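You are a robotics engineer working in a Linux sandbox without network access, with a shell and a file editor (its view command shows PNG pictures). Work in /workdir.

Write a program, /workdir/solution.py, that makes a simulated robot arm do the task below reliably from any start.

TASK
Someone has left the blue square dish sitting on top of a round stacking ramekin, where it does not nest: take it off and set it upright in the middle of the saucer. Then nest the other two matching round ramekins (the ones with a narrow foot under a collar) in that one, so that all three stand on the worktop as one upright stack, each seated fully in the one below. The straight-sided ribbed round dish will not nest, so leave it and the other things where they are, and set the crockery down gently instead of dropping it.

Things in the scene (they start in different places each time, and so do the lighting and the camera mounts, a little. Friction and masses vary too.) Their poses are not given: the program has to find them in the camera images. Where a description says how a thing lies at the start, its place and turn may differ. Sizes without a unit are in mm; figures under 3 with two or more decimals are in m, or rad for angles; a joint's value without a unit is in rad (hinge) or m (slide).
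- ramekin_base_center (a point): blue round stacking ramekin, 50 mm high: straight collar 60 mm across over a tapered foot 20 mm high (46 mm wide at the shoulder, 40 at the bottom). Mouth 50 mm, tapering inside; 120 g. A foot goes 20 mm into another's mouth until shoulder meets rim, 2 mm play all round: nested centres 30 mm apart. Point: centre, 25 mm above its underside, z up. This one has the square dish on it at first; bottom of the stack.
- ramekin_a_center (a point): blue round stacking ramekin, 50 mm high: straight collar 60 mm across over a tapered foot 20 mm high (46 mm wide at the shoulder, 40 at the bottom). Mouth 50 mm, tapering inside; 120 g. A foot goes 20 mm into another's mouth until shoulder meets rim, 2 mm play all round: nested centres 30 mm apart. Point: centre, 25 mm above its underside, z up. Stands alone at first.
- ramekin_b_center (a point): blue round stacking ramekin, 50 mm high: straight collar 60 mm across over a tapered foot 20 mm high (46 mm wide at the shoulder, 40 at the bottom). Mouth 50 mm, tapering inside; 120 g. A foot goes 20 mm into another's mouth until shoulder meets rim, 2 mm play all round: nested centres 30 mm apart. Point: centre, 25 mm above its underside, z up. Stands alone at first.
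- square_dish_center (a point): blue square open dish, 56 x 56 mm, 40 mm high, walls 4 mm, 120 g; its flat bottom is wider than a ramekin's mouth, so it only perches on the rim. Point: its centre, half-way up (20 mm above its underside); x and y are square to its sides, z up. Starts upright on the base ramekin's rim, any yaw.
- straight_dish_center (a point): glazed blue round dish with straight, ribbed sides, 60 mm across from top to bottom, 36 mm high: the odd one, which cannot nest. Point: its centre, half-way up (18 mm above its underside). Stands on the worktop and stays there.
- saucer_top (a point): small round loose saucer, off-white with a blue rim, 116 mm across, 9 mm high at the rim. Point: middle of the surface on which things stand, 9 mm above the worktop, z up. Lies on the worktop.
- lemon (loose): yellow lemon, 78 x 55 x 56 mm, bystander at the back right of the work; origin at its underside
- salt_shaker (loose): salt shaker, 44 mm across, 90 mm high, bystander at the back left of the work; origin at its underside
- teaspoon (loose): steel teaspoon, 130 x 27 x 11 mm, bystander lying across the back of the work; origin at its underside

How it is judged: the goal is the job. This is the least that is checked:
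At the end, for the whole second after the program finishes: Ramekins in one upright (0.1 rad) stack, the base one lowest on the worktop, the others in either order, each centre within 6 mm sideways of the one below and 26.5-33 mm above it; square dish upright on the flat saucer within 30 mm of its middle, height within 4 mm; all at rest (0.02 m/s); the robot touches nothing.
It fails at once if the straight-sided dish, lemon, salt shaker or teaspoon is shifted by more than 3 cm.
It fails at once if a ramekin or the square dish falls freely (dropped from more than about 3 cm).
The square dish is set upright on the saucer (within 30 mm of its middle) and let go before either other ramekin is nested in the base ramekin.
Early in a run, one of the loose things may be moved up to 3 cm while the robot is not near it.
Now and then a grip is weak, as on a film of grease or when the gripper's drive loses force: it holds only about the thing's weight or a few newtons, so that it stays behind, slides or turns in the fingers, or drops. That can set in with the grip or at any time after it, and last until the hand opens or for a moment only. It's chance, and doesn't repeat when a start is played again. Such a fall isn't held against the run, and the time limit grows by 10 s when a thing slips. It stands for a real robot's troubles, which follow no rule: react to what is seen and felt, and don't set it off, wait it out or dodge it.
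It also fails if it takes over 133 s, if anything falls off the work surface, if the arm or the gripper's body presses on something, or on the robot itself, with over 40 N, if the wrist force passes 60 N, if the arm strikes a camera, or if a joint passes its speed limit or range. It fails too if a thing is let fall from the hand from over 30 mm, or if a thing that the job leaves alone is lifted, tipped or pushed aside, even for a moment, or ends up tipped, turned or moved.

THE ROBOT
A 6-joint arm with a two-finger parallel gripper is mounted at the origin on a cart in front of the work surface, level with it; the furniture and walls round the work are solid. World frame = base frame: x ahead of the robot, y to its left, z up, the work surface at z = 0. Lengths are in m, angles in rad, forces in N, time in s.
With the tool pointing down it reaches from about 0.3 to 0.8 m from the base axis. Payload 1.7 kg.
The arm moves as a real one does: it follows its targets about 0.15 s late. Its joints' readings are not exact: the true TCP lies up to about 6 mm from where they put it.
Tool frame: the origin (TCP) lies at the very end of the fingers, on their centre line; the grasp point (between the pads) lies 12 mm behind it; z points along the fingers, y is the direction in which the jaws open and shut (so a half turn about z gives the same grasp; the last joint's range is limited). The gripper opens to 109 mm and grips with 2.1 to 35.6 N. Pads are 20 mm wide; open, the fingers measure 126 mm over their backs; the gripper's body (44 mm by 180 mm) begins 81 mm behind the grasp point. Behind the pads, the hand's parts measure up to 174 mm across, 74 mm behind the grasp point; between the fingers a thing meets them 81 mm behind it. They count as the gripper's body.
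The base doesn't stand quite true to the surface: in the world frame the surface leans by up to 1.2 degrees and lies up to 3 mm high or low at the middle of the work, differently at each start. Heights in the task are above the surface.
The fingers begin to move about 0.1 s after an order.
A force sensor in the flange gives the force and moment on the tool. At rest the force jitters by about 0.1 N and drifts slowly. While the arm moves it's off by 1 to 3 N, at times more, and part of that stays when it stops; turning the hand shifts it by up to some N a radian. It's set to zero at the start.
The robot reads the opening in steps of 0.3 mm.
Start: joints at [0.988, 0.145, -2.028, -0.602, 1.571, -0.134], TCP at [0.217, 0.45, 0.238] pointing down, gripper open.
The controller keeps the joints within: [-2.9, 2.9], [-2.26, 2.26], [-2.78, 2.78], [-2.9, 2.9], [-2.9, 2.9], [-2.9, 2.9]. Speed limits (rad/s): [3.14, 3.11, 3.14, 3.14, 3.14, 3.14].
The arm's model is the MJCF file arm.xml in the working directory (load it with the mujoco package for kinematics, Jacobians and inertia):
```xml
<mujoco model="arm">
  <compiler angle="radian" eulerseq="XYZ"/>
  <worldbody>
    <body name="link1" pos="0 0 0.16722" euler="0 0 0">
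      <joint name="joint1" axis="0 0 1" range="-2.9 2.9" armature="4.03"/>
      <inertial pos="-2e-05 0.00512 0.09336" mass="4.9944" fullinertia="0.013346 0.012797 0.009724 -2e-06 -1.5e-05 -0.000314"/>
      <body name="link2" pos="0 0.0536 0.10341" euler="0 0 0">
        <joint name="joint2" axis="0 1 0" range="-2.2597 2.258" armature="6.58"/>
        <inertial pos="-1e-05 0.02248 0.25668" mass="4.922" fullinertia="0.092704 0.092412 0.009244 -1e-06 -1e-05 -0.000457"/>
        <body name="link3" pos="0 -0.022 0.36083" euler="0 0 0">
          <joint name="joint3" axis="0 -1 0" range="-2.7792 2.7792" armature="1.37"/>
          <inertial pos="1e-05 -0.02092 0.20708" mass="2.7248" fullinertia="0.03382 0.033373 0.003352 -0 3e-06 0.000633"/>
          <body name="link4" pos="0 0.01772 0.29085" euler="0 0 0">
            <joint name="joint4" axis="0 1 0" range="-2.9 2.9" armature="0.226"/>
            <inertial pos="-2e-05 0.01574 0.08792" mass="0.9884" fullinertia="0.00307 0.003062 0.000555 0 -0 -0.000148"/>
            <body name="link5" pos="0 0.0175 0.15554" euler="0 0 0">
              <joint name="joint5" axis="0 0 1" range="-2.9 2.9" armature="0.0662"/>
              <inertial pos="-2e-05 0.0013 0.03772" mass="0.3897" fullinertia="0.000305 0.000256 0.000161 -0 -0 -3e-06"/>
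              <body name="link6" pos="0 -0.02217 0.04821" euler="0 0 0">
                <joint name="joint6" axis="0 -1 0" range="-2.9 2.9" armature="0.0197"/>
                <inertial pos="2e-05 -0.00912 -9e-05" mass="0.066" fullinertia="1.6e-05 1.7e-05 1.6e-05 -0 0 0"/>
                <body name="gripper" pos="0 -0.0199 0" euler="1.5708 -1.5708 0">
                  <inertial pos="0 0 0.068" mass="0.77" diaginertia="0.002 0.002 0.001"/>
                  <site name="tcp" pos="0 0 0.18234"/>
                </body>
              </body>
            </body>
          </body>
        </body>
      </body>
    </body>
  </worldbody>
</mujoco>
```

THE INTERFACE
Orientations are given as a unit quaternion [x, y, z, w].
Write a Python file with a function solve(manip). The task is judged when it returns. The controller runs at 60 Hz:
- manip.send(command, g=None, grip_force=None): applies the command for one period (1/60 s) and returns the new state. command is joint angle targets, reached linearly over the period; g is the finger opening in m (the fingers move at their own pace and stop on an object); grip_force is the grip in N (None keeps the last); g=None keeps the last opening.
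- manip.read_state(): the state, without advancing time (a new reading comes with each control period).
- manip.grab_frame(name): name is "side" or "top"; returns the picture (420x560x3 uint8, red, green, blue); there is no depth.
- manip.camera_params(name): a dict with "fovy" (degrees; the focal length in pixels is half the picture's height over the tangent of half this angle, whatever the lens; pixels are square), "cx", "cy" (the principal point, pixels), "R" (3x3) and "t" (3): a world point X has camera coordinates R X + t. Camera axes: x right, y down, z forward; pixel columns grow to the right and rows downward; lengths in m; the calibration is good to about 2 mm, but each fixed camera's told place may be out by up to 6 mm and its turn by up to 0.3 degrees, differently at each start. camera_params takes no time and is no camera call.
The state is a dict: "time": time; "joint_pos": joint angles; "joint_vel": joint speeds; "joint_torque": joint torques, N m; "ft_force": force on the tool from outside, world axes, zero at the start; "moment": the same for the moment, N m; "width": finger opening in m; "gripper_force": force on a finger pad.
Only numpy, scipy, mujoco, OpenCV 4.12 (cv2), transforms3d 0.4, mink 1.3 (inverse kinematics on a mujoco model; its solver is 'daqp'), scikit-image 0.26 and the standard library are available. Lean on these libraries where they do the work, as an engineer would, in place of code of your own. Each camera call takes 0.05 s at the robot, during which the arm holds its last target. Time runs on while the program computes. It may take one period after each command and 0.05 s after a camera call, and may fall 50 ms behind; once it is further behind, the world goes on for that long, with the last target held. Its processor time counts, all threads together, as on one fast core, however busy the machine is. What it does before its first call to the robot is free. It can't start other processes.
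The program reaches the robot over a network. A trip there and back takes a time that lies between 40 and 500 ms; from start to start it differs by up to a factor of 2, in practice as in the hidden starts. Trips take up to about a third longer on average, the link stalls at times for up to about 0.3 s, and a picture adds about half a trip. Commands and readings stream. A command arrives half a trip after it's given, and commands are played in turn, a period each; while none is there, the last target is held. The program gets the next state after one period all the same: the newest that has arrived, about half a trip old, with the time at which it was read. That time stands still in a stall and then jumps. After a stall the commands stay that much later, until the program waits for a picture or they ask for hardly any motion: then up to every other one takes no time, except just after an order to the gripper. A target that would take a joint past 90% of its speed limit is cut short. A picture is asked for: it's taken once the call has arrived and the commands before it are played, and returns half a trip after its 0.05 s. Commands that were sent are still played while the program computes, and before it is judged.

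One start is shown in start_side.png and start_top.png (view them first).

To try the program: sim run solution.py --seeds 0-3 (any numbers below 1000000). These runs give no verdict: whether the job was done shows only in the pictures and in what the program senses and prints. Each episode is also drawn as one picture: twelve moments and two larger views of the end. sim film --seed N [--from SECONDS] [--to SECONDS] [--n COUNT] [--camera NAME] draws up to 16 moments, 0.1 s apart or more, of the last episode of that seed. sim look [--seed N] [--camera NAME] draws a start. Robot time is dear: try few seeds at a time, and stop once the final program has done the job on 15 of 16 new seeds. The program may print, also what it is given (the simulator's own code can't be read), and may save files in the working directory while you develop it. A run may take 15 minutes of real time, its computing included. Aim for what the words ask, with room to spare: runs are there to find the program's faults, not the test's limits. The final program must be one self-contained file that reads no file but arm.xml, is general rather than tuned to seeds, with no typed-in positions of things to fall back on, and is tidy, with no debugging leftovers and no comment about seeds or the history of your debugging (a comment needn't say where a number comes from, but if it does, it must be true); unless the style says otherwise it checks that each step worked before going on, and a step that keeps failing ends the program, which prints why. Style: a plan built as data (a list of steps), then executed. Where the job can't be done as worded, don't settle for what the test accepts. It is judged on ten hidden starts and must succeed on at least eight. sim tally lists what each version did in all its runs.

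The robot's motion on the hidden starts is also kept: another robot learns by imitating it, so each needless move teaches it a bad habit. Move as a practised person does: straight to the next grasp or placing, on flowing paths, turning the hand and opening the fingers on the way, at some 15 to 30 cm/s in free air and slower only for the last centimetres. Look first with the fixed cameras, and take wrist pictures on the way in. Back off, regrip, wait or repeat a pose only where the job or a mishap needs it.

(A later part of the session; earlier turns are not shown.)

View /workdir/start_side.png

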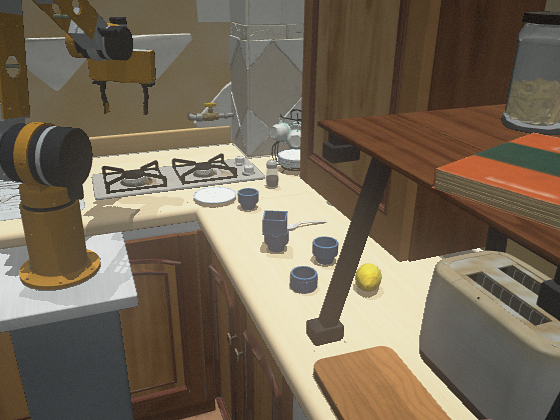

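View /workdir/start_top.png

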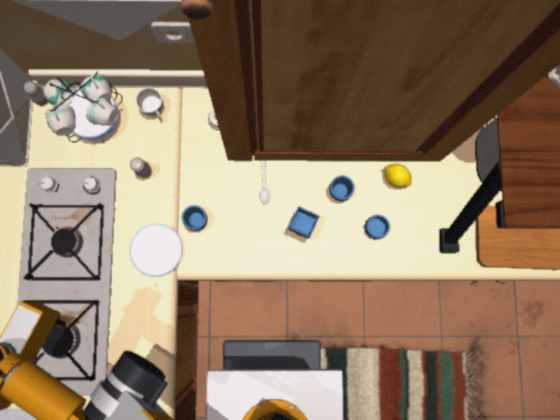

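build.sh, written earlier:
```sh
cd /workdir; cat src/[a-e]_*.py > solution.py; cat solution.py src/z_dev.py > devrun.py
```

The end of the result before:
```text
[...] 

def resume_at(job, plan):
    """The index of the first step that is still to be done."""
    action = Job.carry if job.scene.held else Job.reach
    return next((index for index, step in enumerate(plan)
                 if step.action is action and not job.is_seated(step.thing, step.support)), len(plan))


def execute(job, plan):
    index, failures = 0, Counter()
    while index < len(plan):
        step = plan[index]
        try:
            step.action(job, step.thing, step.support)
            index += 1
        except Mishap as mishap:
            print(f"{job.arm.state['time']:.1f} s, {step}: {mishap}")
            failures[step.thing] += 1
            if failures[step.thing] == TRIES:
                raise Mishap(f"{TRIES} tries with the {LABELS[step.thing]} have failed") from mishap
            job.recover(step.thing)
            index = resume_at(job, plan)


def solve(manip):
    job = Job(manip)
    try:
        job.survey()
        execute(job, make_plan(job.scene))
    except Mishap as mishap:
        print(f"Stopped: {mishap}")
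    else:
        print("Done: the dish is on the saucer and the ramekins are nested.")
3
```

```bash
cd /workdir && sh build.sh; wc -l solution.py; grep -n "print(" solution.py; awk 'length>115{print FILENAME": "FNR}' solution.py; sed -n 340,600p solution.py
```

```bash
cd /workdir && sed -n 600,860p solution.py
```

```bash
cd /workdir && sed -n 860,1200p solution.py
```

```bash
cd /workdir && sed -n 1,340p solution.py
```

```text
1155 solution.py
1006:            print(f"The grip on the {LABELS[name]} feels weak: gripping again.")
1139:            print(f"{job.arm.state['time']:.1f} s, {step}: {mishap}")
1153:        print(f"Stopped: {mishap}")
1155:        print("Done: the dish is on the saucer and the ramekins are nested.")
solution.py: 220
solution.py: 523
solution.py: 656
    """Where everything is.  A thing's block is its centre, in the tool frame while it is held."""

    def __init__(self, cameras, hand):
        self.cameras = cameras
        self.things = {}
        self.bystanders = np.zeros((0, 2))
        self.held = None
        self.hand = hand
        self.belief = Belief()
        for view in cameras:
            self.belief.add(view, np.zeros(7), [.003] * 3 + [.0035] * 3 + [.002])
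        self.belief.add("joints", np.zeros(6), .004)
        self.belief.add("worktop", np.zeros(3), [.002, .011, .011])

    def centre(self, name, states=None):
        joints = self.belief.part("joints", states)
        if name == "cap":
            return self.hand.to_world(CAP_CENTRE, joints)
        own = self.belief.part(name, states)
        return self.hand.to_world(own, joints) if name == self.held else own

    def turn(self, name):
        return self.hand.rot @ self.things[name].turn if name == self.held else self.things[name].turn

    def pile(self, name):
        """The thing and what stands on it, from the bottom up."""
        above = [other for other, thing in self.things.items() if thing.on == name]
        return [name] + (self.pile(above[0]) if above else [])

    def piles(self):
        return [self.pile(name) for name in self.blue_things() if self.things[name].on in (None, "saucer")]

    def pile_with(self, name):
        return next(pile for pile in self.piles() if name in pile)

    def corners(self, name):
        """A thing's corners about its centre, in world axes."""
        return np.vstack(self.things[name].shape.parts) @ self.turn(name).T

    def top_of(self, name):
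        return self.centre(name)[2] + self.corners(name)[:, 2].max()

    def tilt(self, name):
        return np.arccos(np.clip(self.turn(name)[2, 2], -1, 1))

    def worktop(self, point, states=None):
        plane = self.belief.part("worktop", states)
        return plane[..., 0] + ((point[..., :2] - WORK_MIDDLE) * plane[..., 1:]).sum(-1)

    def rise(self, name, support):
        """From the centre of a support up to the centre of the thing seated on it."""
        upper, lower = self.things[name].shape, self.things[support].shape
        return (upper.height + lower.height) / 2 - NEST_DEPTH * (upper is RAMEKIN and lower is not SAUCER)

    def gap(self, name, support, states=None):
        """How far a thing is above its seat on a support (None: the worktop)."""
        centre, half = self.centre(name, states), self.things[name].shape.height / 2
        depth = half if name == "saucer" else -self.corners(name)[:, 2].min()
        if support is None:
            return centre[..., 2] - depth - self.worktop(centre, states)
        return centre[..., 2] - depth + half - self.centre(support, states)[..., 2] - self.rise(name, support)

    def rests(self, name, support, sd=0.0003):
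        self.belief.fuse(lambda states: self.gap(name, support, states)[:, None], np.zeros(1), np.eye(1) * sd ** 2)

    def centred(self, name, support, sd):
        self.belief.fuse(lambda states: (self.centre(name, states) - self.centre(support, states))[:, :2],
                         np.zeros(2), np.eye(2) * sd ** 2)

    def add(self, name, shape, centre, on=None, turn=np.eye(3), gap_sd=0.0003):
        self.things[name] = Thing(shape, turn, on)
        self.belief.add(name, centre, [.012, .012, .05])
        self.rests(name, on, gap_sd)

    def may_have_moved(self, names, sd):
        """Allow for things having slid together on the worktop, or for the held one having slipped."""
        if names == [self.held]:
            ways = np.array([[1, 0, 0], [0, 0, 1]])
        else:
            ways = np.c_[np.eye(2), self.belief.part("worktop")[1:]]
        self.belief.loosen(names, sd ** 2 * ways.T @ ways)

    def grasp(self, name):
        """The closed jaws have centred the thing between them and squared it to the pads."""
        thing = self.things[name]
        self.belief.assign(name, lambda states: [1, 0, 1] * self.hand.to_tool(
            self.centre(name, states), self.belief.part("joints", states)), [.0006, .0004, .0004])
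        axis = self.hand.rot.T @ thing.turn[:, 2]
        thing.turn = turned([0, 1, 0], np.arctan2(axis[0], axis[2]))
        if thing.on:
            self.may_have_moved([thing.on], 0.001)
        self.held, thing.on = name, None

    def release(self, support):
        """The held thing has been let go, seated on the support."""
        name, thing = self.held, self.things[self.held]
        self.belief.assign(name, lambda states: self.centre(name, states), [.0008, .0008, .001])
        across = self.hand.rot[:, 1]
        thing.turn = turned(UP, np.arctan2(across[1], across[0]))
        self.held, thing.on = None, support
        self.rests(name, support, 0.0008)
        if support != "saucer":
            self.may_have_moved([support], 0.001)
            self.centred(name, support, 0.002)

    def hulls(self, view, names, extra_turn=np.eye(3)):
        """The things' convex pieces as a camera would see them."""
        camera, error, hulls = self.cameras[view], self.belief.part(view), []
        for name in names:
            shape, turn = (CAP, self.hand.rot) if name == "cap" else (self.things[name].shape, self.turn(name))
            hulls += [camera.project(self.centre(name) + part @ (extra_turn @ turn).T, error)
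                      for part in shape.parts]
        return hulls

    def blue_things(self, but=()):
        return [name for name in self.things if name != "saucer" and name not in but]

    def sight(self, view, picture, names, reach, axis=UP):
        """Fit the common outline of the things, up to `reach` pixels from where it is expected."""
        hulls = self.hulls(view, names)
        if names == ["saucer"]:
            return fit_rim(picture.rims(), hulls[0], reach)
        spins = [(moved - hull) / 0.01 for moved, hull in zip(self.hulls(view, names, turned(axis, 0.01)), hulls)]
        if names == ["cap"]:
            return fit_outline(picture.black, hulls, spins, reach)
        pile = self.pile_with(names[0])
        return fit_outline(picture.blue, hulls, spins, reach, self.hulls(view, self.blue_things(but=pile)),
                           self.hulls(view, [name for name in pile if name not in names]))

    def accept(self, view, names, sighting, gate=4.0):
        def pixel(states):
            centre = np.mean([self.centre(name, states) for name in names], axis=0)
            return self.cameras[view].project(centre, self.belief.part(view, states))
        slack = (0.3 if names == ["cap"] else 0.15) ** 2 * np.eye(2)
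        return self.belief.fuse(pixel, pixel(self.belief.x) + sighting.shift, sighting.cov + slack, gate)

    def observe(self, view, picture, names, reach=16):
        """Look for things that move as one and update the belief; says whether they were seen well."""
        in_hand = names == [self.held]
        sighting = self.sight(view, picture, names, reach, self.hand.rot[:, 1] if in_hand else UP)
        if sighting.share < (0.4 if names == ["cap"] else 0.2):
            return False
        if not self.accept(view, names, sighting):
            is_plausible = sighting.vacated or np.linalg.norm(sighting.shift) < 4
            if names == ["cap"] or not (sighting.share > 0.3 and sighting.better and is_plausible):
                return False
            settled = self.belief.P.copy()
            self.may_have_moved(names, 0.012)
            if not self.accept(view, names, sighting, gate=3.3):
                self.belief.P = settled
                return False
        if names != ["cap"] and abs(sighting.angle) > 3 * sighting.angle_sd + 0.05 * in_hand:
            thing = self.things[names[-1]]
            thing.turn = turned([0, 1, 0] if in_hand else UP, sighting.angle) @ thing.turn
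        return np.linalg.eigvalsh(sighting.cov)[-1] < 0.8 ** 2

    def update(self, view, picture):
        """Take in a picture; returns the names of the things seen in it."""
        self.observe(view, picture, ["cap"], 8)
        return {name for pile in self.piles() + [["saucer"]] if self.observe(view, picture, pile) for name in pile}

    def square_up(self, picture):
        """Find the square dish's yaw in a top picture."""
        pile, fits = self.pile_with("dish"), []
        for yaw in np.arange(6) * np.pi / 12:
            self.things["dish"].turn = turned(UP, yaw)
            sighting = self.sight("top", picture, pile, 4)
            fits.append((sighting.share, yaw + sighting.angle))
        self.things["dish"].turn = turned(UP, max(fits)[1])

    def match(self, view, picture, names, reach):
        """Take in a sighting if it agrees with the belief; returns how much of the outline did."""
        sighting = self.sight(view, picture, names, reach)
        return sighting.share if sighting.share > 0.15 and self.accept(view, names, sighting) else 0.0

    def agreement(self, view, picture):
        """Blue less bare pixels inside the things' outlines, in rough ramekin areas."""
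        cover = silhouette(self.hulls(view, self.blue_things()), picture.size) > 0
        return (picture.blue.inside[cover].sum() - picture.blue.clear[cover].sum()) / 400

    def misfit(self, view, picture, name):
        """Bare pixels inside a thing's outline and stray blue ones around it, as a share of its area."""
        origin, size = frame(np.vstack(self.hulls(view, [name])), 8)
        own, everything = (silhouette(self.hulls(view, names), size, origin) for names in ([name], self.blue_things()))
        pixel = np.ones((3, 3), np.uint8)
        bare = crop(picture.blue.clear, origin, size) * cv2.erode(own, pixel)
        stray = crop(picture.blue.inside, origin, size) * (1 - cv2.dilate(everything, pixel))
        return (bare.sum() + stray.sum()) / own.sum()

    def mouth_evidence(self, pictures):
        """Positive if the dish's open face is where it is believed: that face is shaded, its bottom plain."""
        corners, centre, turn = SQUARE.parts[0], self.centre("dish"), self.turn("dish")
        evidence = 0.0
        for view, picture in pictures.items():
            camera = self.cameras[view]
            facing = np.sign((camera.eye - centre) @ turn[:, 2])
            face = camera.project(centre + corners[corners[:, 2] * facing > 0] @ turn.T, self.belief.part(view))
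            blue = silhouette([face], picture.size) * np.uint8(picture.blue.inside)
            shades = picture.planes[2][cv2.erode(blue, np.ones((3, 3), np.uint8)) > 0]
            if len(shades) > 20:
                evidence += facing * len(shades) * np.clip(shades.std() - 5, -3, 3)
        return evidence


def work_area(camera, size):
    (x0, y0), (x1, y1) = WORK_AREA
    corners = np.array([(x, y, z) for x in (x0, x1) for y in (y0, y1) for z in (0.0, 0.09)])
    return silhouette([camera.project(corners)], size)


def blobs(mask, least_area):
    """Outlines of a mask's patches, the largest first."""
    mask = cv2.morphologyEx(np.uint8(mask), cv2.MORPH_OPEN, np.ones((3, 3), np.uint8))
    contours, _ = cv2.findContours(mask, cv2.RETR_EXTERNAL, cv2.CHAIN_APPROX_NONE)
    contours = [np.float32(c[:, 0]) for c in contours if cv2.contourArea(c) >= least_area]
    return sorted(contours, key=cv2.contourArea, reverse=True)


def stray(scene, picture, mask):
    """The part of a mask on the top picture that the known blue things do not account for."""
    known = silhouette(scene.hulls("top", scene.blue_things()), picture.size)
    return mask * (1 - cv2.dilate(known, np.ones((5, 5), np.uint8)))


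def find_bystanders(scene, picture):
    """Points on the outlines of the lemon and the salt shaker, at the back of the work."""
    saucer = cv2.dilate(silhouette(scene.hulls("top", ["saucer"]), picture.size), np.ones((7, 7), np.uint8))
    outlines = blobs(stray(scene, picture, (1 - picture.blue.clear) * (1 - saucer)), 10)
    points = scene.cameras["top"].at_height(np.vstack([np.zeros((0, 2)), *outlines])[::3], 0.028)[:, :2]
    low, high = [WORK_MIDDLE[0] + 0.02, SHELF_SIDE], [CUPBOARD_FRONT + 0.01, WORK_AREA[1, 1]]
    return points[((points > low) & (points < high)).all(1)]


def survey(cameras, pictures, hand):
    """Find and name everything in one picture from each camera."""
    camera, top, side = cameras["top"], pictures["top"], pictures["side"]
    area = work_area(camera, top.size)
    scene = Scene(cameras, hand)

    middle = np.r_[WORK_MIDDLE, SAUCER.height / 2]
    rim = fit_rim(top.rims() * area, camera.project(middle + SAUCER.parts[0]), (170, 65))
    if rim.share < 0.4:
        raise Mishap("no saucer is in view")
    scene.add("saucer", SAUCER, camera.at_height(camera.project(middle) + rim.shift, middle[2]))
    scene.observe("top", top, ["saucer"], 3)

    area *= 1 - cv2.dilate(silhouette(scene.hulls("top", ["saucer"]), top.size), np.ones((3, 3), np.uint8))
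    patches = blobs(cv2.morphologyEx(top.blue.inside * area, cv2.MORPH_CLOSE, np.ones((3, 3))), 220)
    if len(patches) < 4:
        raise Mishap(f"only {len(patches)} of the 4 blue things are in view")
    square, *rounds = patches[:4]                      # the square dish looks largest from above
    centre = camera.at_height(square.mean(0), 0.07)
    scene.add("base", RAMEKIN, centre)
    scene.add("dish", SQUARE, centre, on="base")
    scene.centred("dish", "base", 0.002)
    scene.square_up(top)
    scene.observe("top", top, ["base", "dish"], 4)

    # Try each round thing as the ribbed dish, and keep what explains the side view best.
    readings = []
    for odd in range(3):
```

```text
    for odd in range(3):
        trial = copy.deepcopy(scene)
        names = ["a", "b"]
        names.insert(odd, "ribbed")
        for name, patch in zip(names, rounds):
            shape = RIBBED if name == "ribbed" else RAMEKIN
            trial.add(name, shape, camera.at_height(patch.mean(0), 0.7 * shape.height))
            trial.observe("top", top, [name], 4)
        score = trial.match("side", side, ["base", "dish"], 9)
        score += sum(trial.match("side", side, [name], 5) for name in names)
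        readings.append((score + trial.agreement("side", side), trial))
    scene = max(readings, key=lambda reading: reading[0])[1]
    scene.observe("side", side, ["base"], 2)
    scene.bystanders = find_bystanders(scene, top)
    return scene


def ways_to_lie(shape):
    """Upright and fallen turns from which to start fitting a lost thing."""
    def turns(tilts, step, count):
        return [turned(UP, k * step) @ turned([0, 1, 0], tilt) for tilt in tilts for k in range(count)]

    if shape is SQUARE:
        return turns([0], np.pi / 8, 4), turns([np.pi / 2], np.pi / 8, 8)
    return turns([0], 0, 1), turns([0.6, np.pi / 2], np.pi / 6, 12) + turns([np.pi], 0, 1)


def fit_fallen(scene, pictures, name, shape, centre, support, turn):
    """A copy of the scene with the thing added and fitted to both pictures, and the outline found."""
    gap_sd = 0.004 if support in (None, "saucer") else 0.015
    for _ in range(3):
        trial, shares = copy.deepcopy(scene), {}
        trial.add(name, shape, centre, support, turn, gap_sd)
        thing = trial.things[name]
        for view, picture in pictures.items():
            gaze = scene.cameras[view].R[2]
            for axis in (gaze, np.array([1.0, 0.0, 0.0])):
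                sighting = trial.sight(view, picture, [name], 8, axis)
                if sighting.share > 0.1 and sighting.angle_sd < 0.12:
                    thing.turn = turned(axis, sighting.angle) @ thing.turn
            shares[view] = trial.match(view, picture, [name], 8)
        centre, turn = trial.centre(name), thing.turn
    return trial, shares


def search(scene, pictures, name, shape, least_score, may_have_fallen):
    """The scene with a lost thing added, upright or fallen; None if it is not seen well, or upside down."""
    camera, top = scene.cameras["top"], pictures["top"]
    places = [(scene.centre(pile[-1]), pile[-1]) for pile in scene.piles()]
    patches = blobs(stray(scene, top, top.blue.inside * work_area(camera, top.size)), 150)
    for patch in [patch for patch in patches if cv2.contourArea(patch) < 900][:2]:
        centre = camera.at_height(patch.mean(0), 0.035)
        on_saucer = np.linalg.norm((centre - scene.centre("saucer"))[:2]) < SAUCER.radius - 0.015
        places.append((centre, "saucer" if on_saucer else None))

    def gain(trial):
        return sum(trial.agreement(view, picture) - scene.agreement(view, picture) for view, picture in pictures.items())

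    def promise(start):
        trial = copy.deepcopy(scene)
        trial.add(name, shape, *start)
        return trial.match("top", top, [name], 6) + gain(trial)

    def fitted(starts, count):
        """Scored scenes from the most promising starts, as far as they explain the pictures."""
        readings = []
        for start in sorted(starts, key=promise, reverse=True)[:count]:
            trial, shares = fit_fallen(scene, pictures, name, shape, *start)
            misfit = max(trial.misfit(view, picture, name) for view, picture in pictures.items())
            score = sum(shares.values()) - 12 * misfit + 0.15 * (trial.tilt(name) < 0.15)
            if score > least_score and shares["top"] > 0.4 and gain(trial) > 0.3:
                readings.append((score, trial))
        return readings

    upright, fallen = ([(*place, turn) for place in places for turn in turns] for turns in ways_to_lie(shape))
    readings = fitted(upright, 2)
    if may_have_fallen and not any(score > 1.3 for score, _ in readings):
        readings += fitted(fallen, 5)
    if not readings:
        return None
    found = max(readings, key=lambda reading: reading[0])[1]
    thing = found.things[name]
    if shape is SQUARE and found.mouth_evidence(pictures) < 0:
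        thing.turn = thing.turn @ turned([1, 0, 0], np.pi)
    if found.tilt(name) > (2.2 if may_have_fallen else 0.15):
        return None
    if found.tilt(name) < 0.15:
        thing.turn = turned(UP, np.arctan2(thing.turn[1, 0], thing.turn[0, 0]))
    return found


# ---------------------------------------------------------------- the arm
# A pose is (x, y, z, yaw, pitch): the TCP, the heading of the line along which the jaws
# shut, and the hand's lean about that line (0 when it points straight down).

POINTING_DOWN = np.array([[0.0, 1.0, 0.0], [1.0, 0.0, 0.0], [0.0, 0.0, -1.0]])
SMOOTHING = np.hanning(31) / np.hanning(31).sum()     # rounds a route's corners over half a second
TURN_SPEEDS = np.array([1.4, 0.7])                    # of yaw and pitch


def raised(pose, height):
    return pose + np.r_[UP * height, 0, 0]


def tool_turn(yaw, pitch):
    yaw, pitch = np.broadcast_arrays(yaw, pitch)
    return (Rotation.from_rotvec(yaw[..., None] * UP).as_matrix() @ POINTING_DOWN
            @ Rotation.from_rotvec(pitch[..., None] * [0, 1, 0]).as_matrix())


class Kinematics:
    def __init__(self):
        self.model = mujoco.MjModel.from_xml_path("arm.xml")
        self.model.jnt_range[:] += [0.05, -0.05]          # stay off the stops
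        self.config = mink.Configuration(self.model)
        self.task = mink.FrameTask("tcp", "site", position_cost=1.0, orientation_cost=0.5)

    def hand(self, joints):
        self.config.update(np.array(joints))
        data, jac = self.config.data, np.zeros((6, 6))
        mujoco.mj_jacSite(self.model, data, jac[:3], jac[3:], 0)
        return Hand(data.site_xpos[0].copy(), data.site_xmat[0].reshape(3, 3).copy(), jac)

    def joints(self, pose, guess, rounds=2):
        turn = mink.SO3.from_matrix(tool_turn(*pose[3:]))
        self.task.set_target(mink.SE3.from_rotation_and_translation(turn, pose[:3]))
        self.config.update(np.array(guess))
        for _ in range(rounds):
            self.config.integrate_inplace(mink.solve_ik(self.config, [self.task], 1.0, "daqp", 1e-8), 1.0)
        return self.config.q


class Arm:
    def __init__(self, manip, kinematics):
        self.manip, self.kinematics = manip, kinematics
        self.state = manip.read_state()
        self.joints = np.array(self.state["joint_pos"])
        hand = self.hand()
        self.pose = np.r_[hand.pos, np.arctan2(hand.rot[1, 1], hand.rot[0, 1]), 0.0]
        self.opening = None
        self.lift_forces = deque(maxlen=8)

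    def hand(self):
        return self.kinematics.hand(self.state["joint_pos"])

    def lift_force(self):
        """The upward force on the tool, averaged over the last few readings."""
        return np.mean(self.lift_forces)

    def send(self, pose=None):
        if pose is not None:
            self.pose, self.joints = pose, self.kinematics.joints(pose, self.joints, rounds=1)
        self.state = self.manip.send(self.joints, self.opening, GRIP_FORCE)
        self.lift_forces.append(self.state["ft_force"][2])

    def hold(self, seconds, until=lambda: False):
        """Stay where it is; says whether the condition came true in that time."""
        for _ in range(round(seconds * RATE)):
            self.send()
            if until():
                return True
        return False

    def follow(self, route, stop=lambda: False):
        """Flow through (pose, speed) waypoints; brakes early, and says so, if `stop` comes true."""
        poses = np.array([self.pose] + [pose for pose, _ in route])
        legs = np.diff(poses, axis=0)
        spans = np.maximum(np.linalg.norm(legs[:, :3], axis=1) / [speed for _, speed in route],
                           (np.abs(legs[:, 3:]) / TURN_SPEEDS).max(1))
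        times = np.r_[0, np.cumsum(spans + 1e-6)]
        ticks = np.arange(1, times[-1] * RATE + 1) / RATE
        recent = deque([self.pose] * len(SMOOTHING), maxlen=len(SMOOTHING))
        ahead = deque(np.column_stack([np.interp(ticks, times, column) for column in poses.T]))
        stopped, tail = False, len(SMOOTHING) - 2
        while ahead or tail:
            tail -= not ahead
            recent.append(ahead.popleft() if ahead else recent[-1])
            self.send(SMOOTHING @ np.array(recent))
            if not stopped and stop():
                stopped = True
                ahead.clear()
        return stopped

    def aim(self, pose, joint_error):
        """The pose to command for the TCP to be truly at `pose`."""
        joints = self.joints
        for between in np.linspace(self.pose, pose, 6)[1:]:
            joints = self.kinematics.joints(between, joints)
        return pose - np.r_[self.kinematics.hand(joints).jac[:3] @ joint_error, 0, 0]


# ---------------------------------------------------------------- keeping clear

OPENING = 0.088
GRIP_FORCE = 15.0
GRASP_POINT = np.array([0.0, 0.0, -0.012])
BYSTANDER_HEIGHT = 0.09
WRIST_BACK, WRIST_LINK = 0.202, 0.204      # from the TCP to the wrist, and from there to the fourth joint
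FOURTH_JOINT_FLOOR = 0.10
FINGER_POINTS = np.array([(x, side * (OPENING / 2 + out), -back) for x in (-.01, .01) for side in (-1, 1)
                          for out, back in ((0, 0), (.009, 0), (.009, .03), (.017, .055), (.04, .086))])
BODY_POINTS = np.vstack([[(x, y, -back) for x in (-.022, .022) for y in np.linspace(-.09, .09, 7)
                          for back in (.093, .17)], ring(.03, -.26, 8)])


def obstacles(scene, but):
    """Upright cylinders (x, y, radius, top) round all that the hand could knock."""
    rows = [(*scene.centre(name)[:2], thing.shape.radius, scene.top_of(name))
            for name, thing in scene.things.items() if name not in but]
    return np.array(rows + [(*point, 0.006, BYSTANDER_HEIGHT) for point in scene.bystanders])


def hand_points(poses, local):
    return poses[:, None, :3] + local @ tool_turn(poses[:, 3], poses[:, 4]).transpose(0, 2, 1)


def room_clearance(poses):
    """Distance of the hand from the furniture, or of the fourth joint from its lowest safe height."""
    x, y, _ = hand_points(poses, BODY_POINTS).transpose(2, 0, 1)
    furniture = np.minimum(CUPBOARD_FRONT - x, np.maximum(SHELF_FRONT - x, y - SHELF_SIDE)).min(1)
    wrist = hand_points(poses, np.array([[0, 0, -WRIST_BACK]]))[:, 0]
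    back = wrist - poses[:, :3]
    outward = (back * wrist)[:, :2].sum(1) / np.linalg.norm(wrist[:, :2], axis=1)
    fourth_joint = wrist[:, 2] + WRIST_LINK * outward / np.hypot(outward, back[:, 2])
    return np.minimum(furniture, fourth_joint - FOURTH_JOINT_FLOOR)


def room_with_pitch(point, pitches):
    """For each pitch, the room that a hand at the point has when it is turned the best way."""
    grid = np.linspace(-np.pi / 2, np.pi / 2, 27)
    poses = np.array([(*point, yaw, pitch) for pitch in grid for yaw in np.arange(-12, 3) * np.pi / 12])
    return np.interp(pitches, grid, room_clearance(poses).reshape(len(grid), -1).max(1))


def tightness(clearance):
    return (np.maximum(0.021 - clearance, 0) / 0.005) ** 2


def thing_clearance(poses, cylinders):
    points = hand_points(poses, np.vstack([FINGER_POINTS, BODY_POINTS]))[:, :, None]
    across = np.hypot(points[..., 0] - cylinders[:, 0], points[..., 1] - cylinders[:, 1]) - cylinders[:, 2]
    return np.maximum(across, points[..., 2] - cylinders[:, 3]).min((1, 2))


def best_pose(start, poses, cylinders, extra_cost=0.0):
    """Of the candidate poses, the one with room round the hand that takes the least turning."""
    last_joint = np.arctan2(poses[:, 1], poses[:, 0]) - poses[:, 3] - np.pi / 2
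    room = np.min([room_clearance(poses)] + [room_clearance(raised(start + part * (poses - start), 0.05))
                                             for part in (0.2, 0.4, 0.6, 0.8)], axis=0)
    near = cylinders[np.linalg.norm(cylinders[:, :2] - poses[0, :2], axis=1) < 0.25]
    free = thing_clearance(poses, near) if len(near) else np.ones(len(poses))
    cost = ((poses[:, 3] - start[3]) ** 2 + 0.25 * last_joint ** 2 + extra_cost
            + 0.7 * np.cos(poses[:, 3]) ** 2              # jaws along y hide least from the side camera
            + tightness(room) + 0.7 * tightness(free))
    cost[(np.abs(last_joint) > 2.5) | (room < 0.006) | (free < 0.002)] = np.inf
    if np.isinf(cost.min()):
        raise Mishap("there is no room for the hand")
    return poses[np.argmin(cost)]


def arch(start, goal, cylinders, hang, speed):
```

```text
def arch(start, goal, cylinders, hang, speed):
    """Waypoints up, over whatever is on the way, and down; `hang` is the load's depth below the TCP."""
    parts = np.linspace(0, 1, 25)
    line = start + parts[:, None] * (goal - start)
    below = np.linalg.norm(line[:, None, :2] - cylinders[:, :2], axis=2) < cylinders[:, 2] + 0.065
    need = (below * cylinders[:, 3]).max(1).clip(0.01) + hang + 0.022
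    need = np.maximum(need, min(0.14 * max(abs(start[4]), abs(goal[4])), 0.12))   # a leaning hand sweeps low
    need[[0, -1]] = np.maximum(need[[0, -1]], [start[2], goal[2]])
    route, at = [(np.r_[start[:2], need[0], start[3:]], 0.18)], 0
    while at < len(parts) - 1:                         # a taut string over the heights needed
        slopes = (need[at + 1:] - need[at]) / (parts[at + 1:] - parts[at])
        at += 1 + np.flatnonzero(slopes > slopes.max() - 1e-9)[-1]
        route.append((np.r_[line[at, :2], need[at], line[at, 3:]], speed))
    return route + [(goal, 0.14)]


# ---------------------------------------------------------------- the steps

TRAVEL_SPEED, CARRY_SPEED = 0.29, 0.24
GRIP_DEPTH = 0.012           # of the grasp point below a thing's rim
TOUCH_FORCE, JAM_FORCE = 0.9, 4.0
SEAT_TOLERANCE = 0.007       # a contact higher than this above the seat is something else
YAW_CHOICES = 0.1 * np.arange(-31, 32)
PITCH_CHOICES = 0.12 * np.arange(-10, 11)
MOST_LEAN = 1.25
TRIES = 4
LABELS = {"dish": "square dish", "a": "ramekin A", "b": "ramekin B", "base": "base ramekin", "saucer": "saucer"}


class Job:
    """The steps that a plan is made of, and what they share."""

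    def __init__(self, manip):
        kinematics = Kinematics()
        self.manip = manip
        self.arm = Arm(manip, kinematics)
        self.cameras = {view: Camera(manip.camera_params(view)) for view in ("top", "side")}
        self.scene = None
        self.pictures = {}       # the newest from each camera
        self.seen = set()        # things seen since the last grasp

    def take_picture(self, view):
        self.pictures[view] = Picture(self.manip.grab_frame(view))
        self.arm.state = self.manip.read_state()
        return self.pictures[view]

    def survey(self):
        for tries_left in reversed(range(TRIES)):
            for view in self.cameras:
                self.take_picture(view)
            try:
                self.scene = survey(self.cameras, self.pictures, self.arm.hand())
                return
            except Mishap:
                if not tries_left:
                    raise

    def look(self, *views):
        self.arm.hold(0.15)                            # the arm lags behind its targets
        for view in views:
            picture = self.take_picture(view)
            self.scene.hand = self.arm.hand()
            self.seen |= self.scene.update(view, picture)

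    def aim(self, pose):
        return self.arm.aim(pose, self.scene.belief.part("joints"))

    def squeeze(self, name):
        """By how much the jaws are closer together than the thing is wide."""
        return self.scene.things[name].shape.width - self.arm.state["width"]

    def has_lost_hold(self):
        return self.squeeze(self.scene.held) > 0.008

    def check_hold(self):
        if self.has_lost_hold():
            raise Mishap("it slipped out of the fingers")

    def is_seated(self, name, support):
        scene = self.scene
        off_centre = np.linalg.norm((scene.centre(name) - scene.centre(support))[:2])
        return (scene.things[name].on == support and off_centre < (0.012 if support == "saucer" else 0.005)
                and scene.tilt(name) < 0.1 and abs(scene.gap(name, support)) < 0.004)

    def grasp_pose(self, name, support):
        """A grasp below the rim.  For a fallen thing the jaws shut along the line to right it about."""
        scene = self.scene
        shape, turn = scene.things[name].shape, scene.turn(name)
        axis = turn[:, 2]
        if shape is SQUARE:
            lines = [side for side in turn.T[:2] if abs(side[2]) < 0.35]
        else:
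            lines = [np.cross(UP, axis)] if scene.tilt(name) > 0.25 else []
        yaws = [np.arctan2(line[1], line[0]) + k * np.pi for line in lines for k in range(-2, 3)]
        yaw, pitch = (grid.ravel() for grid in np.meshgrid(yaws or self.arm.pose[3] + YAW_CHOICES, PITCH_CHOICES))
        turns = tool_turn(yaw, pitch)
        later_pitch = np.arctan2(turns[:, :, 0] @ axis, -turns[:, :, 2] @ axis)      # when it is set down
        lean = np.maximum(np.abs(pitch), np.abs(later_pitch))
        usable = lean < min(MOST_LEAN, scene.tilt(name) / 2 + 0.55)
        if not usable.any():
            raise Mishap("it lies too far over to be righted")
        seat = scene.centre(support) + UP * scene.rise(name, support)
        cost = 6 * lean + tightness(room_with_pitch(seat, later_pitch))
        point = scene.centre(name) + axis * (shape.height / 2 - GRIP_DEPTH)
        poses = np.c_[point - turns @ GRASP_POINT, yaw, pitch]
        others = obstacles(scene, [name, scene.things[name].on])
        return self.aim(best_pose(self.arm.pose, poses[usable], others, cost[usable]))

    def seat_pose(self, name, support, yaws):
        """The pose that puts the held thing upright in the middle of its support."""
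        scene = self.scene
        axis = scene.things[name].turn[:, 2]
        pitch = np.full(len(yaws), np.arctan2(axis[0], -axis[2]))
        centre = scene.centre(support) + UP * scene.rise(name, support)
        poses = np.c_[centre - tool_turn(yaws, pitch) @ scene.belief.part(name), yaws, pitch]
        others = obstacles(scene, [name, support, scene.things[support].on])
        return self.aim(best_pose(self.arm.pose, poses, others))

    def reach(self, name, support):
        """Bring the open fingers down round the thing."""
        arm, scene = self.arm, self.scene
        arm.opening = OPENING
        goal = self.grasp_pose(name, support)
        if name in self.seen:
            arm.follow(arch(arm.pose, goal, obstacles(scene, []), 0.0, TRAVEL_SPEED))
            return
        # It has not been seen lately and may have been moved: look again just above it.
        above = np.r_[goal[:2], scene.top_of(name) + 0.025, goal[3:]]
        arm.follow(arch(arm.pose, above, obstacles(scene, []), 0.0, TRAVEL_SPEED))
        self.look("top", "side")
        goal = self.grasp_pose(name, support)
        arm.follow([(raised(goal, 0.04), 0.12), (goal, 0.12)])

    def grasp(self, name, support):
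        arm = self.arm

        def fits():
            return -0.002 < self.squeeze(name) < 0.005

        def is_firm():
            return fits() and arm.state["gripper_force"] > 0.6 * GRIP_FORCE

        self.seen.clear()
        arm.opening = 0.0
        self.look("top")
        if not arm.hold(0.6, until=is_firm) and fits():
            print(f"The grip on the {LABELS[name]} feels weak: gripping again.")
            arm.opening = OPENING
            arm.hold(0.3)
            arm.opening = 0.0
            arm.hold(0.7)
            arm.hold(0.8, until=is_firm)
        if not is_firm():
            raise Mishap(f"no firm grip, with the jaws {arm.state['width'] * 1000:.0f} mm apart")
        self.scene.hand = arm.hand()
        self.scene.grasp(name)

    def carry(self, name, support):
        """Bring the thing to just above its support, and see how it sits in the hand."""
        arm, scene = self.arm, self.scene
        seat = self.seat_pose(name, support, arm.pose[3] + YAW_CHOICES)
        hang = scene.things[name].shape.height / 2 - tool_turn(*seat[3:])[2] @ scene.belief.part(name)
        above = np.r_[seat[:2], scene.top_of(support) + hang + 0.018, seat[3:]]
        arm.follow(arch(arm.pose, above, obstacles(scene, [name]), hang, CARRY_SPEED), self.has_lost_hold)
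        self.check_hold()
        self.look("side")
        self.check_hold()

    def lower(self, name, support):
        """Set the thing down until the wrist feels the support take its weight."""
        arm, scene = self.arm, self.scene
        seat = self.seat_pose(name, support, arm.pose[3:4])
        arm.hold(0.1)
        free_force = arm.lift_force()

        def pushes(force=TOUCH_FORCE):
            return arm.lift_force() > free_force + force

        def gap():
            scene.hand = arm.hand()
            return scene.gap(name, support)

        def is_down():
            if pushes(JAM_FORCE) and gap() > SEAT_TOLERANCE:
                raise Mishap("it met something above its seat")
            self.check_hold()
            return pushes() and gap() < SEAT_TOLERANCE

        lined_up = raised(seat, arm.pose[2] - seat[2] - 0.006)
        arm.follow([(lined_up, 0.06), (raised(seat, 0.005), 0.06), (raised(seat, -0.0006), 0.025)],
                   stop=lambda: pushes(JAM_FORCE) or self.has_lost_hold())
        if not (arm.hold(0.5, until=is_down) or arm.follow([(raised(seat, -0.007), 0.003)], stop=is_down)):
            raise Mishap("there was no support under it")

    def release(self, name, support):
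        arm, scene = self.arm, self.scene
        arm.opening = OPENING
        scene.hand = arm.hand()
        scene.release(support)
        self.look(*(("top", "side") if support == "saucer" else ("side",)))
        if not arm.hold(1.0, until=lambda: self.squeeze(name) < -0.015):
            raise Mishap("the fingers did not open")
        self.check_seat(name, support)

    def check_seat(self, name, support):
        sighting = self.scene.sight("side", self.pictures["side"], [name], 10)
        displaced = sighting.share > 0.2 and not self.scene.accept("side", [name], sighting) and sighting.better
        if displaced or not self.is_seated(name, support):
            raise Mishap("it is not seated where it was put")

    def withdraw(self, name, support):
        self.arm.follow([(raised(self.arm.pose, 0.07), 0.18)])
        self.look("side")
        self.check_seat(name, support)

    def recover(self, name):
        """After a mishap: keep a thing that is still held, otherwise find out where it is now."""
        arm = self.arm
        if self.scene.held:
            if not self.has_lost_hold():
                return
            self.scene.held = None
        shape = self.scene.things.pop(name).shape
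        arm.opening = OPENING
        clear = np.r_[arm.pose[:2], max(arm.pose[2], 0.11), arm.pose[3:]]
        y = np.clip(arm.pose[1], -0.25, 0.25)
        aside = [np.array([0.33, y - step * np.sign(y), 0.2, -np.pi / 2, 0.0]) for step in (0.0, 0.25)]
        # The arm may hide it and it may still be rolling: only a clear, upright sighting will do from close by.
        for viewpoint, least_score in zip((clear, *aside), (1.0, 0.7, 0.4)):
            arm.follow([(viewpoint, 0.2)])
            self.look("top")
            self.take_picture("side")
            found = search(self.scene, self.pictures, name, shape, least_score, viewpoint is not clear)
            if found:
                self.scene = found
                self.seen = {name} if found.tilt(name) < 0.25 else set()
                return
        raise Mishap(f"the {LABELS[name]} cannot be found upright or on its side")


# ---------------------------------------------------------------- the plan


@dataclass(frozen=True)
class Step:
    action: object        # a method of Job
    thing: str
    support: str

    def __str__(self):
        return f"{self.action.__name__} ({LABELS[self.thing]} onto {LABELS[self.support]})"


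def make_plan(scene):
    """Dish to the saucer, then the two ramekins, in the order that makes the way shortest."""
    def distance(name, other):
        return np.linalg.norm(scene.centre(name) - scene.centre(other))

    first, second = sorted(("a", "b"), key=lambda name: distance(name, "saucer") - distance(name, "base"))
    moves = [("dish", "saucer"), (first, "base"), (second, first)]
    actions = [Job.reach, Job.grasp, Job.carry, Job.lower, Job.release]
    return [Step(action, *move) for move in moves for action in actions] + [Step(Job.withdraw, *moves[-1])]


def resume_at(job, plan):
    """The index of the first step that is still to be done."""
    action = Job.carry if job.scene.held else Job.reach
    return next((index for index, step in enumerate(plan)
                 if step.action is action and not job.is_seated(step.thing, step.support)), len(plan))


def execute(job, plan):
    index, failures = 0, Counter()
    while index < len(plan):
        step = plan[index]
        try:
            step.action(job, step.thing, step.support)
            index += 1
        except Mishap as mishap:
            print(f"{job.arm.state['time']:.1f} s, {step}: {mishap}")
            failures[step.thing] += 1
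            if failures[step.thing] == TRIES:
                raise Mishap(f"{TRIES} tries with the {LABELS[step.thing]} have failed") from mishap
            job.recover(step.thing)
            index = resume_at(job, plan)


def solve(manip):
    job = Job(manip)
    try:
        job.survey()
        execute(job, make_plan(job.scene))
    except Mishap as mishap:
        print(f"Stopped: {mishap}")
    else:
        print("Done: the dish is on the saucer and the ramekins are nested.")
```

```text
"""Move a square dish from a ramekin to the saucer, then nest three ramekins.

The outlines of the crockery and of the arm's black wrist cap are fitted in the two
fixed cameras.  A Kalman filter turns these sightings into the places of the things,
the lean of the worktop and the errors of the cameras and joints, so that the hand is
steered to where the things really are.  The job is a list of steps (make_plan) that
execute() runs; each step checks its result and raises Mishap if it did not work.
"""
import copy
from collections import Counter, deque
from dataclasses import dataclass, field

import cv2
import mink
import mujoco
import numpy as np
from scipy.spatial.transform import Rotation

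cv2.setNumThreads(1)

UP = np.array([0.0, 0.0, 1.0])
RATE = 60

# The fixed room.
WORK_AREA = np.array([[0.33, -0.39], [0.66, 0.40]])      # free worktop between shelf and hob
WORK_MIDDLE = WORK_AREA.mean(0)
CUPBOARD_FRONT = 0.633                                   # it hangs at x > front
SHELF_FRONT, SHELF_SIDE = 0.42, -0.395                   # with its leg, at x > front, y < side


class Mishap(Exception):
    """A step did not have the effect it should have had."""


# ---------------------------------------------------------------- shapes

def ring(radius, z, count=32):
    angle = np.linspace(0, 2 * np.pi, count, endpoint=False)
    return np.c_[radius * np.cos(angle), radius * np.sin(angle), np.full(count, z)]


def frustum(low_radius, low, high_radius, high):
    return np.vstack([ring(low_radius, low), ring(high_radius, high)])


def box(x, y, z):
    return np.array([(i, j, k) for i in (-x, x) for j in (-y, y) for k in (-z, z)])


@dataclass(frozen=True)
class Shape:
    parts: tuple          # corners of convex pieces, about the centre
    height: float
    width: float          # between the pads
    radius: float         # of the footprint

    def __deepcopy__(self, memo):
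        return self


RAMEKIN = Shape((frustum(.030, -.005, .030, .025), frustum(.020, -.025, .023, -.005)),
                .050, .060, .030)
SQUARE = Shape((box(.028, .028, .020),), .040, .056, .040)
RIBBED = Shape((frustum(.030, -.018, .030, .018),), .036, .060, .030)
SAUCER = Shape((ring(.061, .010, 48),), .009, .122, .061)     # its blue rim, as the cameras see it
CAP = Shape((frustum(.0225, -.009, .0225, .009),), .018, .045, .0225)
NEST_DEPTH = 0.020
CAP_CENTRE = np.array([0.0, 0.0, -0.254])      # in the tool frame


@dataclass
class Thing:
    shape: Shape
    turn: np.ndarray = field(default_factory=lambda: np.eye(3))   # in the tool frame while held
    on: str = None        # the crockery that it stands on


def turned(axis, angle):
    return Rotation.from_rotvec(np.asarray(axis) * angle).as_matrix()


# ---------------------------------------------------------------- pictures

class Camera:
    """A pinhole camera; `error` holds its turn (3), shift (3) and focal error (1)."""

    def __init__(self, params):
        self.R, self.t = np.array(params["R"]), np.array(params["t"])
        self.focal = 210 / np.tan(np.radians(params["fovy"]) / 2)
        self.centre = np.array([params["cx"], params["cy"]])
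        self.eye = -self.R.T @ self.t

    def project(self, points, error=np.zeros(7)):
        local = points @ self.R.T + self.t
        local = local + np.cross(error[..., :3], local) + error[..., 3:6]
        return self.centre + self.focal * (1 + error[..., 6:]) * local[..., :2] / local[..., 2:]

    def at_height(self, pixels, z):
        """Where the rays through the pixels cross the level z."""
        flat = (np.asarray(pixels) - self.centre) / self.focal
        ray = np.concatenate([flat, np.ones_like(flat[..., :1])], -1) @ self.R
        return self.eye + ray * (z - self.eye[2]) / ray[..., 2:]


@dataclass
class Layer:
    """What a picture says about things of one colour."""
    inside: np.ndarray    # 1 where the colour is
    clear: np.ndarray     # 1 where it is surely absent, not just hidden
    level: np.ndarray     # rises steeply across an outline, going outward


class Picture:
    def __init__(self, rgb):
        self.size = rgb.shape[:2]
        self.planes = [np.float32(plane) for plane in cv2.split(rgb)]
        red, _, blue = self.planes
        lit = rgb[rgb.shape[0] // 2::4, ::4].reshape(-1, 3).astype(float)
        lit = lit[lit[:, 0] >= np.percentile(lit[:, 0], 88)]
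        cream = np.median(lit[:, 2] / lit[:, 0])          # blue over red on the lit worktop
        # Glare veils parts of a picture in the worktop's colour: it shows as a lift of the darkest tones.
        darkest = cv2.erode(cv2.blur(np.uint8(red), (3, 3)), np.ones((41, 41), np.uint8))
        veil = np.float32(cv2.blur(darkest.clip(35, 145) - 35, (15, 15)))
        blueness = blue - np.float32(cream) * red
        needed = (17 + 0.5 * (1 - cream) * (red - veil)) * (1 - veil / 150)
        is_blue = (blueness > needed) & (red < np.minimum(veil + 125, 175))
        red, blue = red - np.minimum(veil, 80), blue - 0.6 * np.minimum(veil, 80)
        is_black = (np.maximum(red, blue) < 80) & (np.abs(blue - red) < 20)
        may_hide = (red < 70) | (blue < 0.4 * red)        # dark or orange: the arm, the furniture, the lemon
        tint = red[is_blue].sum() / (blue[is_blue].sum() + 1)
        self.blue = Layer(np.float32(is_blue), np.float32(~is_blue & ~may_hide), np.float32(red - tint * blue))
        self.black = Layer(np.float32(is_black), np.float32(red > 90), red)

    def rims(self):
        """Strength of thin pale blue lines, such as the saucer's rim."""
        red, _, blue = self.planes
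        warmth = cv2.GaussianBlur(red - 0.6 * blue, (0, 0), 0.6)
        lines = cv2.morphologyEx(warmth, cv2.MORPH_BLACKHAT, np.ones((5, 5), np.uint8))
        return np.minimum(lines, 20) * (blue > 105)


@dataclass
class Sighting:
    shift: np.ndarray     # pixels from where the thing was expected
    cov: np.ndarray
    angle: float          # turn about the axis that was asked for
    angle_sd: float
    share: float          # part of the outline that was found
    better: bool          # whether the outline fits clearly better here than where it was expected
    vacated: bool         # whether bare background shows where it was expected


def silhouette(hulls, size, origin=(0, 0)):
    mask = np.zeros(size, np.uint8)
    for hull in hulls:
        corners = cv2.convexHull(np.int32(np.round((hull - origin) * 16)))
        cv2.fillConvexPoly(mask, corners, 1, shift=4)
    return mask


def outline(hulls, spins):
    """Points, outward normals and motion per radian along the outline of convex pieces."""
    pieces = []
    for hull, spin in zip(hulls, spins):
        order = cv2.convexHull(np.float32(hull), returnPoints=False)[:, 0]
        loop = np.c_[hull, spin][np.r_[order, order[0]]]
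        edge = np.diff(loop[:, :2], axis=0)
        length = np.linalg.norm(edge, axis=1)
        along = np.r_[0, np.cumsum(length)]
        at = np.arange(0.5, along[-1], 1.0)
        samples = np.column_stack([np.interp(at, along, column) for column in loop.T])
        normal = np.c_[edge[:, 1], -edge[:, 0]] / (length[:, None] + 1e-9)
        limit = (normal * loop[:-1, :2]).sum(1)
        pieces.append((np.c_[samples, normal[np.searchsorted(along, at) - 1]], normal, limit))
    kept = []
    for i, (rows, _, _) in enumerate(pieces):
        for j, (_, normal, limit) in enumerate(pieces):
            if i != j:
                rows = rows[(rows[:, :2] @ normal.T - limit).max(1) > 0.7]
        kept.append(rows)
    rows = np.vstack(kept)
    return rows[:, :2], rows[:, 4:], rows[:, 2:4]


def sample(image, pixels):
    return cv2.remap(image, np.float32(pixels), None, cv2.INTER_LINEAR)


def crop(image, origin, size):
    """The part of an image with its first pixel at origin and the size (rows, columns)."""
    return cv2.getRectSubPix(image, size[::-1], tuple(origin + (np.array(size[::-1]) - 1) / 2))


def best_shift(evidence, template):
    """The whole-pixel shift from the middle of the evidence at which the template matches best."""
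    score = cv2.matchTemplate(evidence, template, cv2.TM_CCORR)
    shifts = np.indices(score.shape)[::-1].reshape(2, -1).T - (np.array(score.shape[::-1]) - 1) / 2
    return shifts[np.argmax(score.ravel() - 0.5 * np.linalg.norm(shifts, axis=1))]


def frame(points, margin):
    """Origin and size of a window around the points."""
    origin = np.floor(points.min(0)) - margin
    return origin, tuple(int(n) for n in (points.max(0) - origin + margin + 2)[::-1])


def fit_outline(layer, hulls, spins, reach, others=(), mates=()):
    """Fit projected convex pieces to a layer.

    What the pieces in `others` cover is ignored; `mates`, which stand in the same pile,
    may share edges with it and are only kept from attracting the search.
    """
    origin, size = frame(np.vstack(hulls), reach + 4)
    hulls = [hull - origin for hull in hulls]
    free = 1 - cv2.dilate(silhouette(others, size, origin), np.ones((3, 3), np.uint8))
    inside, clear = (crop(mask, origin, size) * free for mask in (layer.inside, layer.clear))
    level = crop(layer.level, origin, size)
    body = silhouette(hulls, size)
    template = np.float32(2.0 * body - cv2.dilate(body, np.ones((5, 5), np.uint8)))
    start = best_shift(inside * (1 - silhouette(mates, size, origin)) - clear, template[reach:-reach, reach:-reach])

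    points, normals, spin = outline(hulls, spins)
    slope = np.c_[normals, (normals * spin).sum(1), np.ones(len(points))]
    prior = np.diag(1 / np.array([6.0, 6.0, 0.5, 0.3]) ** 2)
    steps = np.arange(-2.5, 2.6, 0.5)

    def edges(fit):
        """Where an edge was found, how far out, and the share that agrees; fit = shift, angle, swelling."""
        probe = (points + fit[:2] + fit[2] * spin)[:, None] + normals[:, None] * steps[:, None]
        rise = np.diff(sample(level, probe), axis=1).clip(0) ** 2 + 1e-6
        offset = rise @ (steps[:-1] + 0.25) / rise.sum(1) - fit[3]
        found = (sample(inside, probe[:, :2]).mean(1) > 0.7) & (sample(clear, probe[:, -2:]).mean(1) > 0.7)
        return found, offset, np.mean(found & (np.abs(offset) < 0.9))

    def refine(guess):
        fit = guess.copy()
        for tolerance in (2.0, 1.0, 0.6, 0.6):
            found, offset, share = edges(fit)
            weight = found / (1 + (offset / tolerance) ** 2) ** 2 / 0.6 ** 2
            cov = np.linalg.inv(slope.T * weight @ slope + prior)
            fit += cov @ (slope.T @ (weight * offset) + prior @ (guess - fit))
        return fit, cov, share

    fit, cov, share = refine(np.zeros(4))
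    if start.any():
        far = refine(np.r_[start, 0.0, 0.0])
        if far[2] > share + 0.05:
            fit, cov, share = far
    return Sighting(fit[:2], cov[:2, :2] + 0.15 ** 2 * np.eye(2), fit[2], cov[2, 2] ** 0.5, share,
                    better=share > edges(np.zeros(4))[2] + 0.15, vacated=clear[body > 0].mean() > 0.07)


def fit_rim(rims, circle, reach):
    """Fit a projected circle to the thin lines in a picture."""
    origin, size = frame(circle, 3)
    template = np.zeros(size, np.uint8)
    cv2.polylines(template, [np.int32((circle - origin) * 16)], True, 255, 1, cv2.LINE_AA, 4)
    corner, window = frame(circle, 3 + np.array(reach))
    shift = best_shift(crop(rims, corner, window), np.float32(template) / 255)
    normals = (np.roll(circle, 1, 0) - np.roll(circle, -1, 0)) @ [[0, 1], [-1, 0]]
    normals /= np.linalg.norm(normals, axis=1, keepdims=True)
    steps = np.arange(-2.0, 2.1, 0.5)
    for _ in range(3):
        strength = sample(rims, (circle + shift)[:, None] + normals[:, None] * steps[:, None]) + 1e-3
        offset = strength ** 2 @ steps / (strength ** 2).sum(1)
        found = (strength.max(1) > 6) & (np.abs(offset) < 1.0)
        cov = np.linalg.inv(normals.T * found @ normals + 0.01 * np.eye(2))
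        shift = shift + cov @ (normals.T @ (found * offset))
    return Sighting(shift, cov + 0.5 ** 2 * np.eye(2), 0.0, np.inf, found.mean(),
                    better=found.mean() > 0.4, vacated=True)


# ---------------------------------------------------------------- estimation

class Belief:
    """Extended Kalman filter on named blocks.  A model maps (a stack of) states to vectors."""

    def __init__(self):
        self.blocks, self.x, self.P = {}, np.zeros(0), np.zeros((0, 0))

    def add(self, name, value, sd):
        """Start a block, or start it afresh."""
        if name not in self.blocks:
            self.blocks[name] = slice(len(self.x), len(self.x) + len(value))
            self.x, self.P = np.pad(self.x, (0, len(value))), np.pad(self.P, (0, len(value)))
        self.assign(name, lambda states: np.tile(value, (len(states), 1)), sd)

    def part(self, name, states=None):
        return (self.x if states is None else states)[..., self.blocks[name]]

    def loosen(self, names, cov):
        """Add one and the same unknown change to each of the blocks."""
        for first in names:
            for second in names:
                self.P[self.blocks[first], self.blocks[second]] += cov

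    def linearise(self, model):
        values = model(self.x + 1e-6 * np.eye(len(self.x) + 1, len(self.x), -1))
        return values[0], (values[1:] - values[0]).T / 1e-6

    def fuse(self, model, measured, cov, gate=np.inf):
        """Take in a measurement, unless it is more than `gate` deviations off."""
        value, H = self.linearise(model)
        weight = np.linalg.inv(H @ self.P @ H.T + cov)
        if (measured - value) @ weight @ (measured - value) > gate ** 2:
            return False
        gain = self.P @ H.T @ weight
        self.x = self.x + gain @ (measured - value)
        keep = np.eye(len(self.x)) - gain @ H
        self.P = keep @ self.P @ keep.T + gain @ cov @ gain.T
        return True

    def assign(self, name, model, sd):
        """Replace a block by a function of the state."""
        value, H = self.linearise(model)
        step = np.eye(len(self.x))
        step[self.blocks[name]] = H
        self.x[self.blocks[name]] = value
        self.P = step @ self.P @ step.T
        self.loosen([name], np.diag(np.broadcast_to(sd, len(value)) ** 2))


@dataclass
class Hand:
    """The tool frame according to the joints' readings, and its Jacobian."""
    pos: np.ndarray
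    rot: np.ndarray
    jac: np.ndarray

    def to_world(self, local, joint_error):
        twist, arm = joint_error @ self.jac.T, local @ self.rot.T
        return self.pos + twist[..., :3] + arm + np.cross(twist[..., 3:], arm)

    def to_tool(self, point, joint_error):
        twist, arm = joint_error @ self.jac.T, point - self.pos
        return (arm - twist[..., :3] - np.cross(twist[..., 3:], arm)) @ self.rot


class Scene:
    """Where everything is.  A thing's block is its centre, in the tool frame while it is held."""
```

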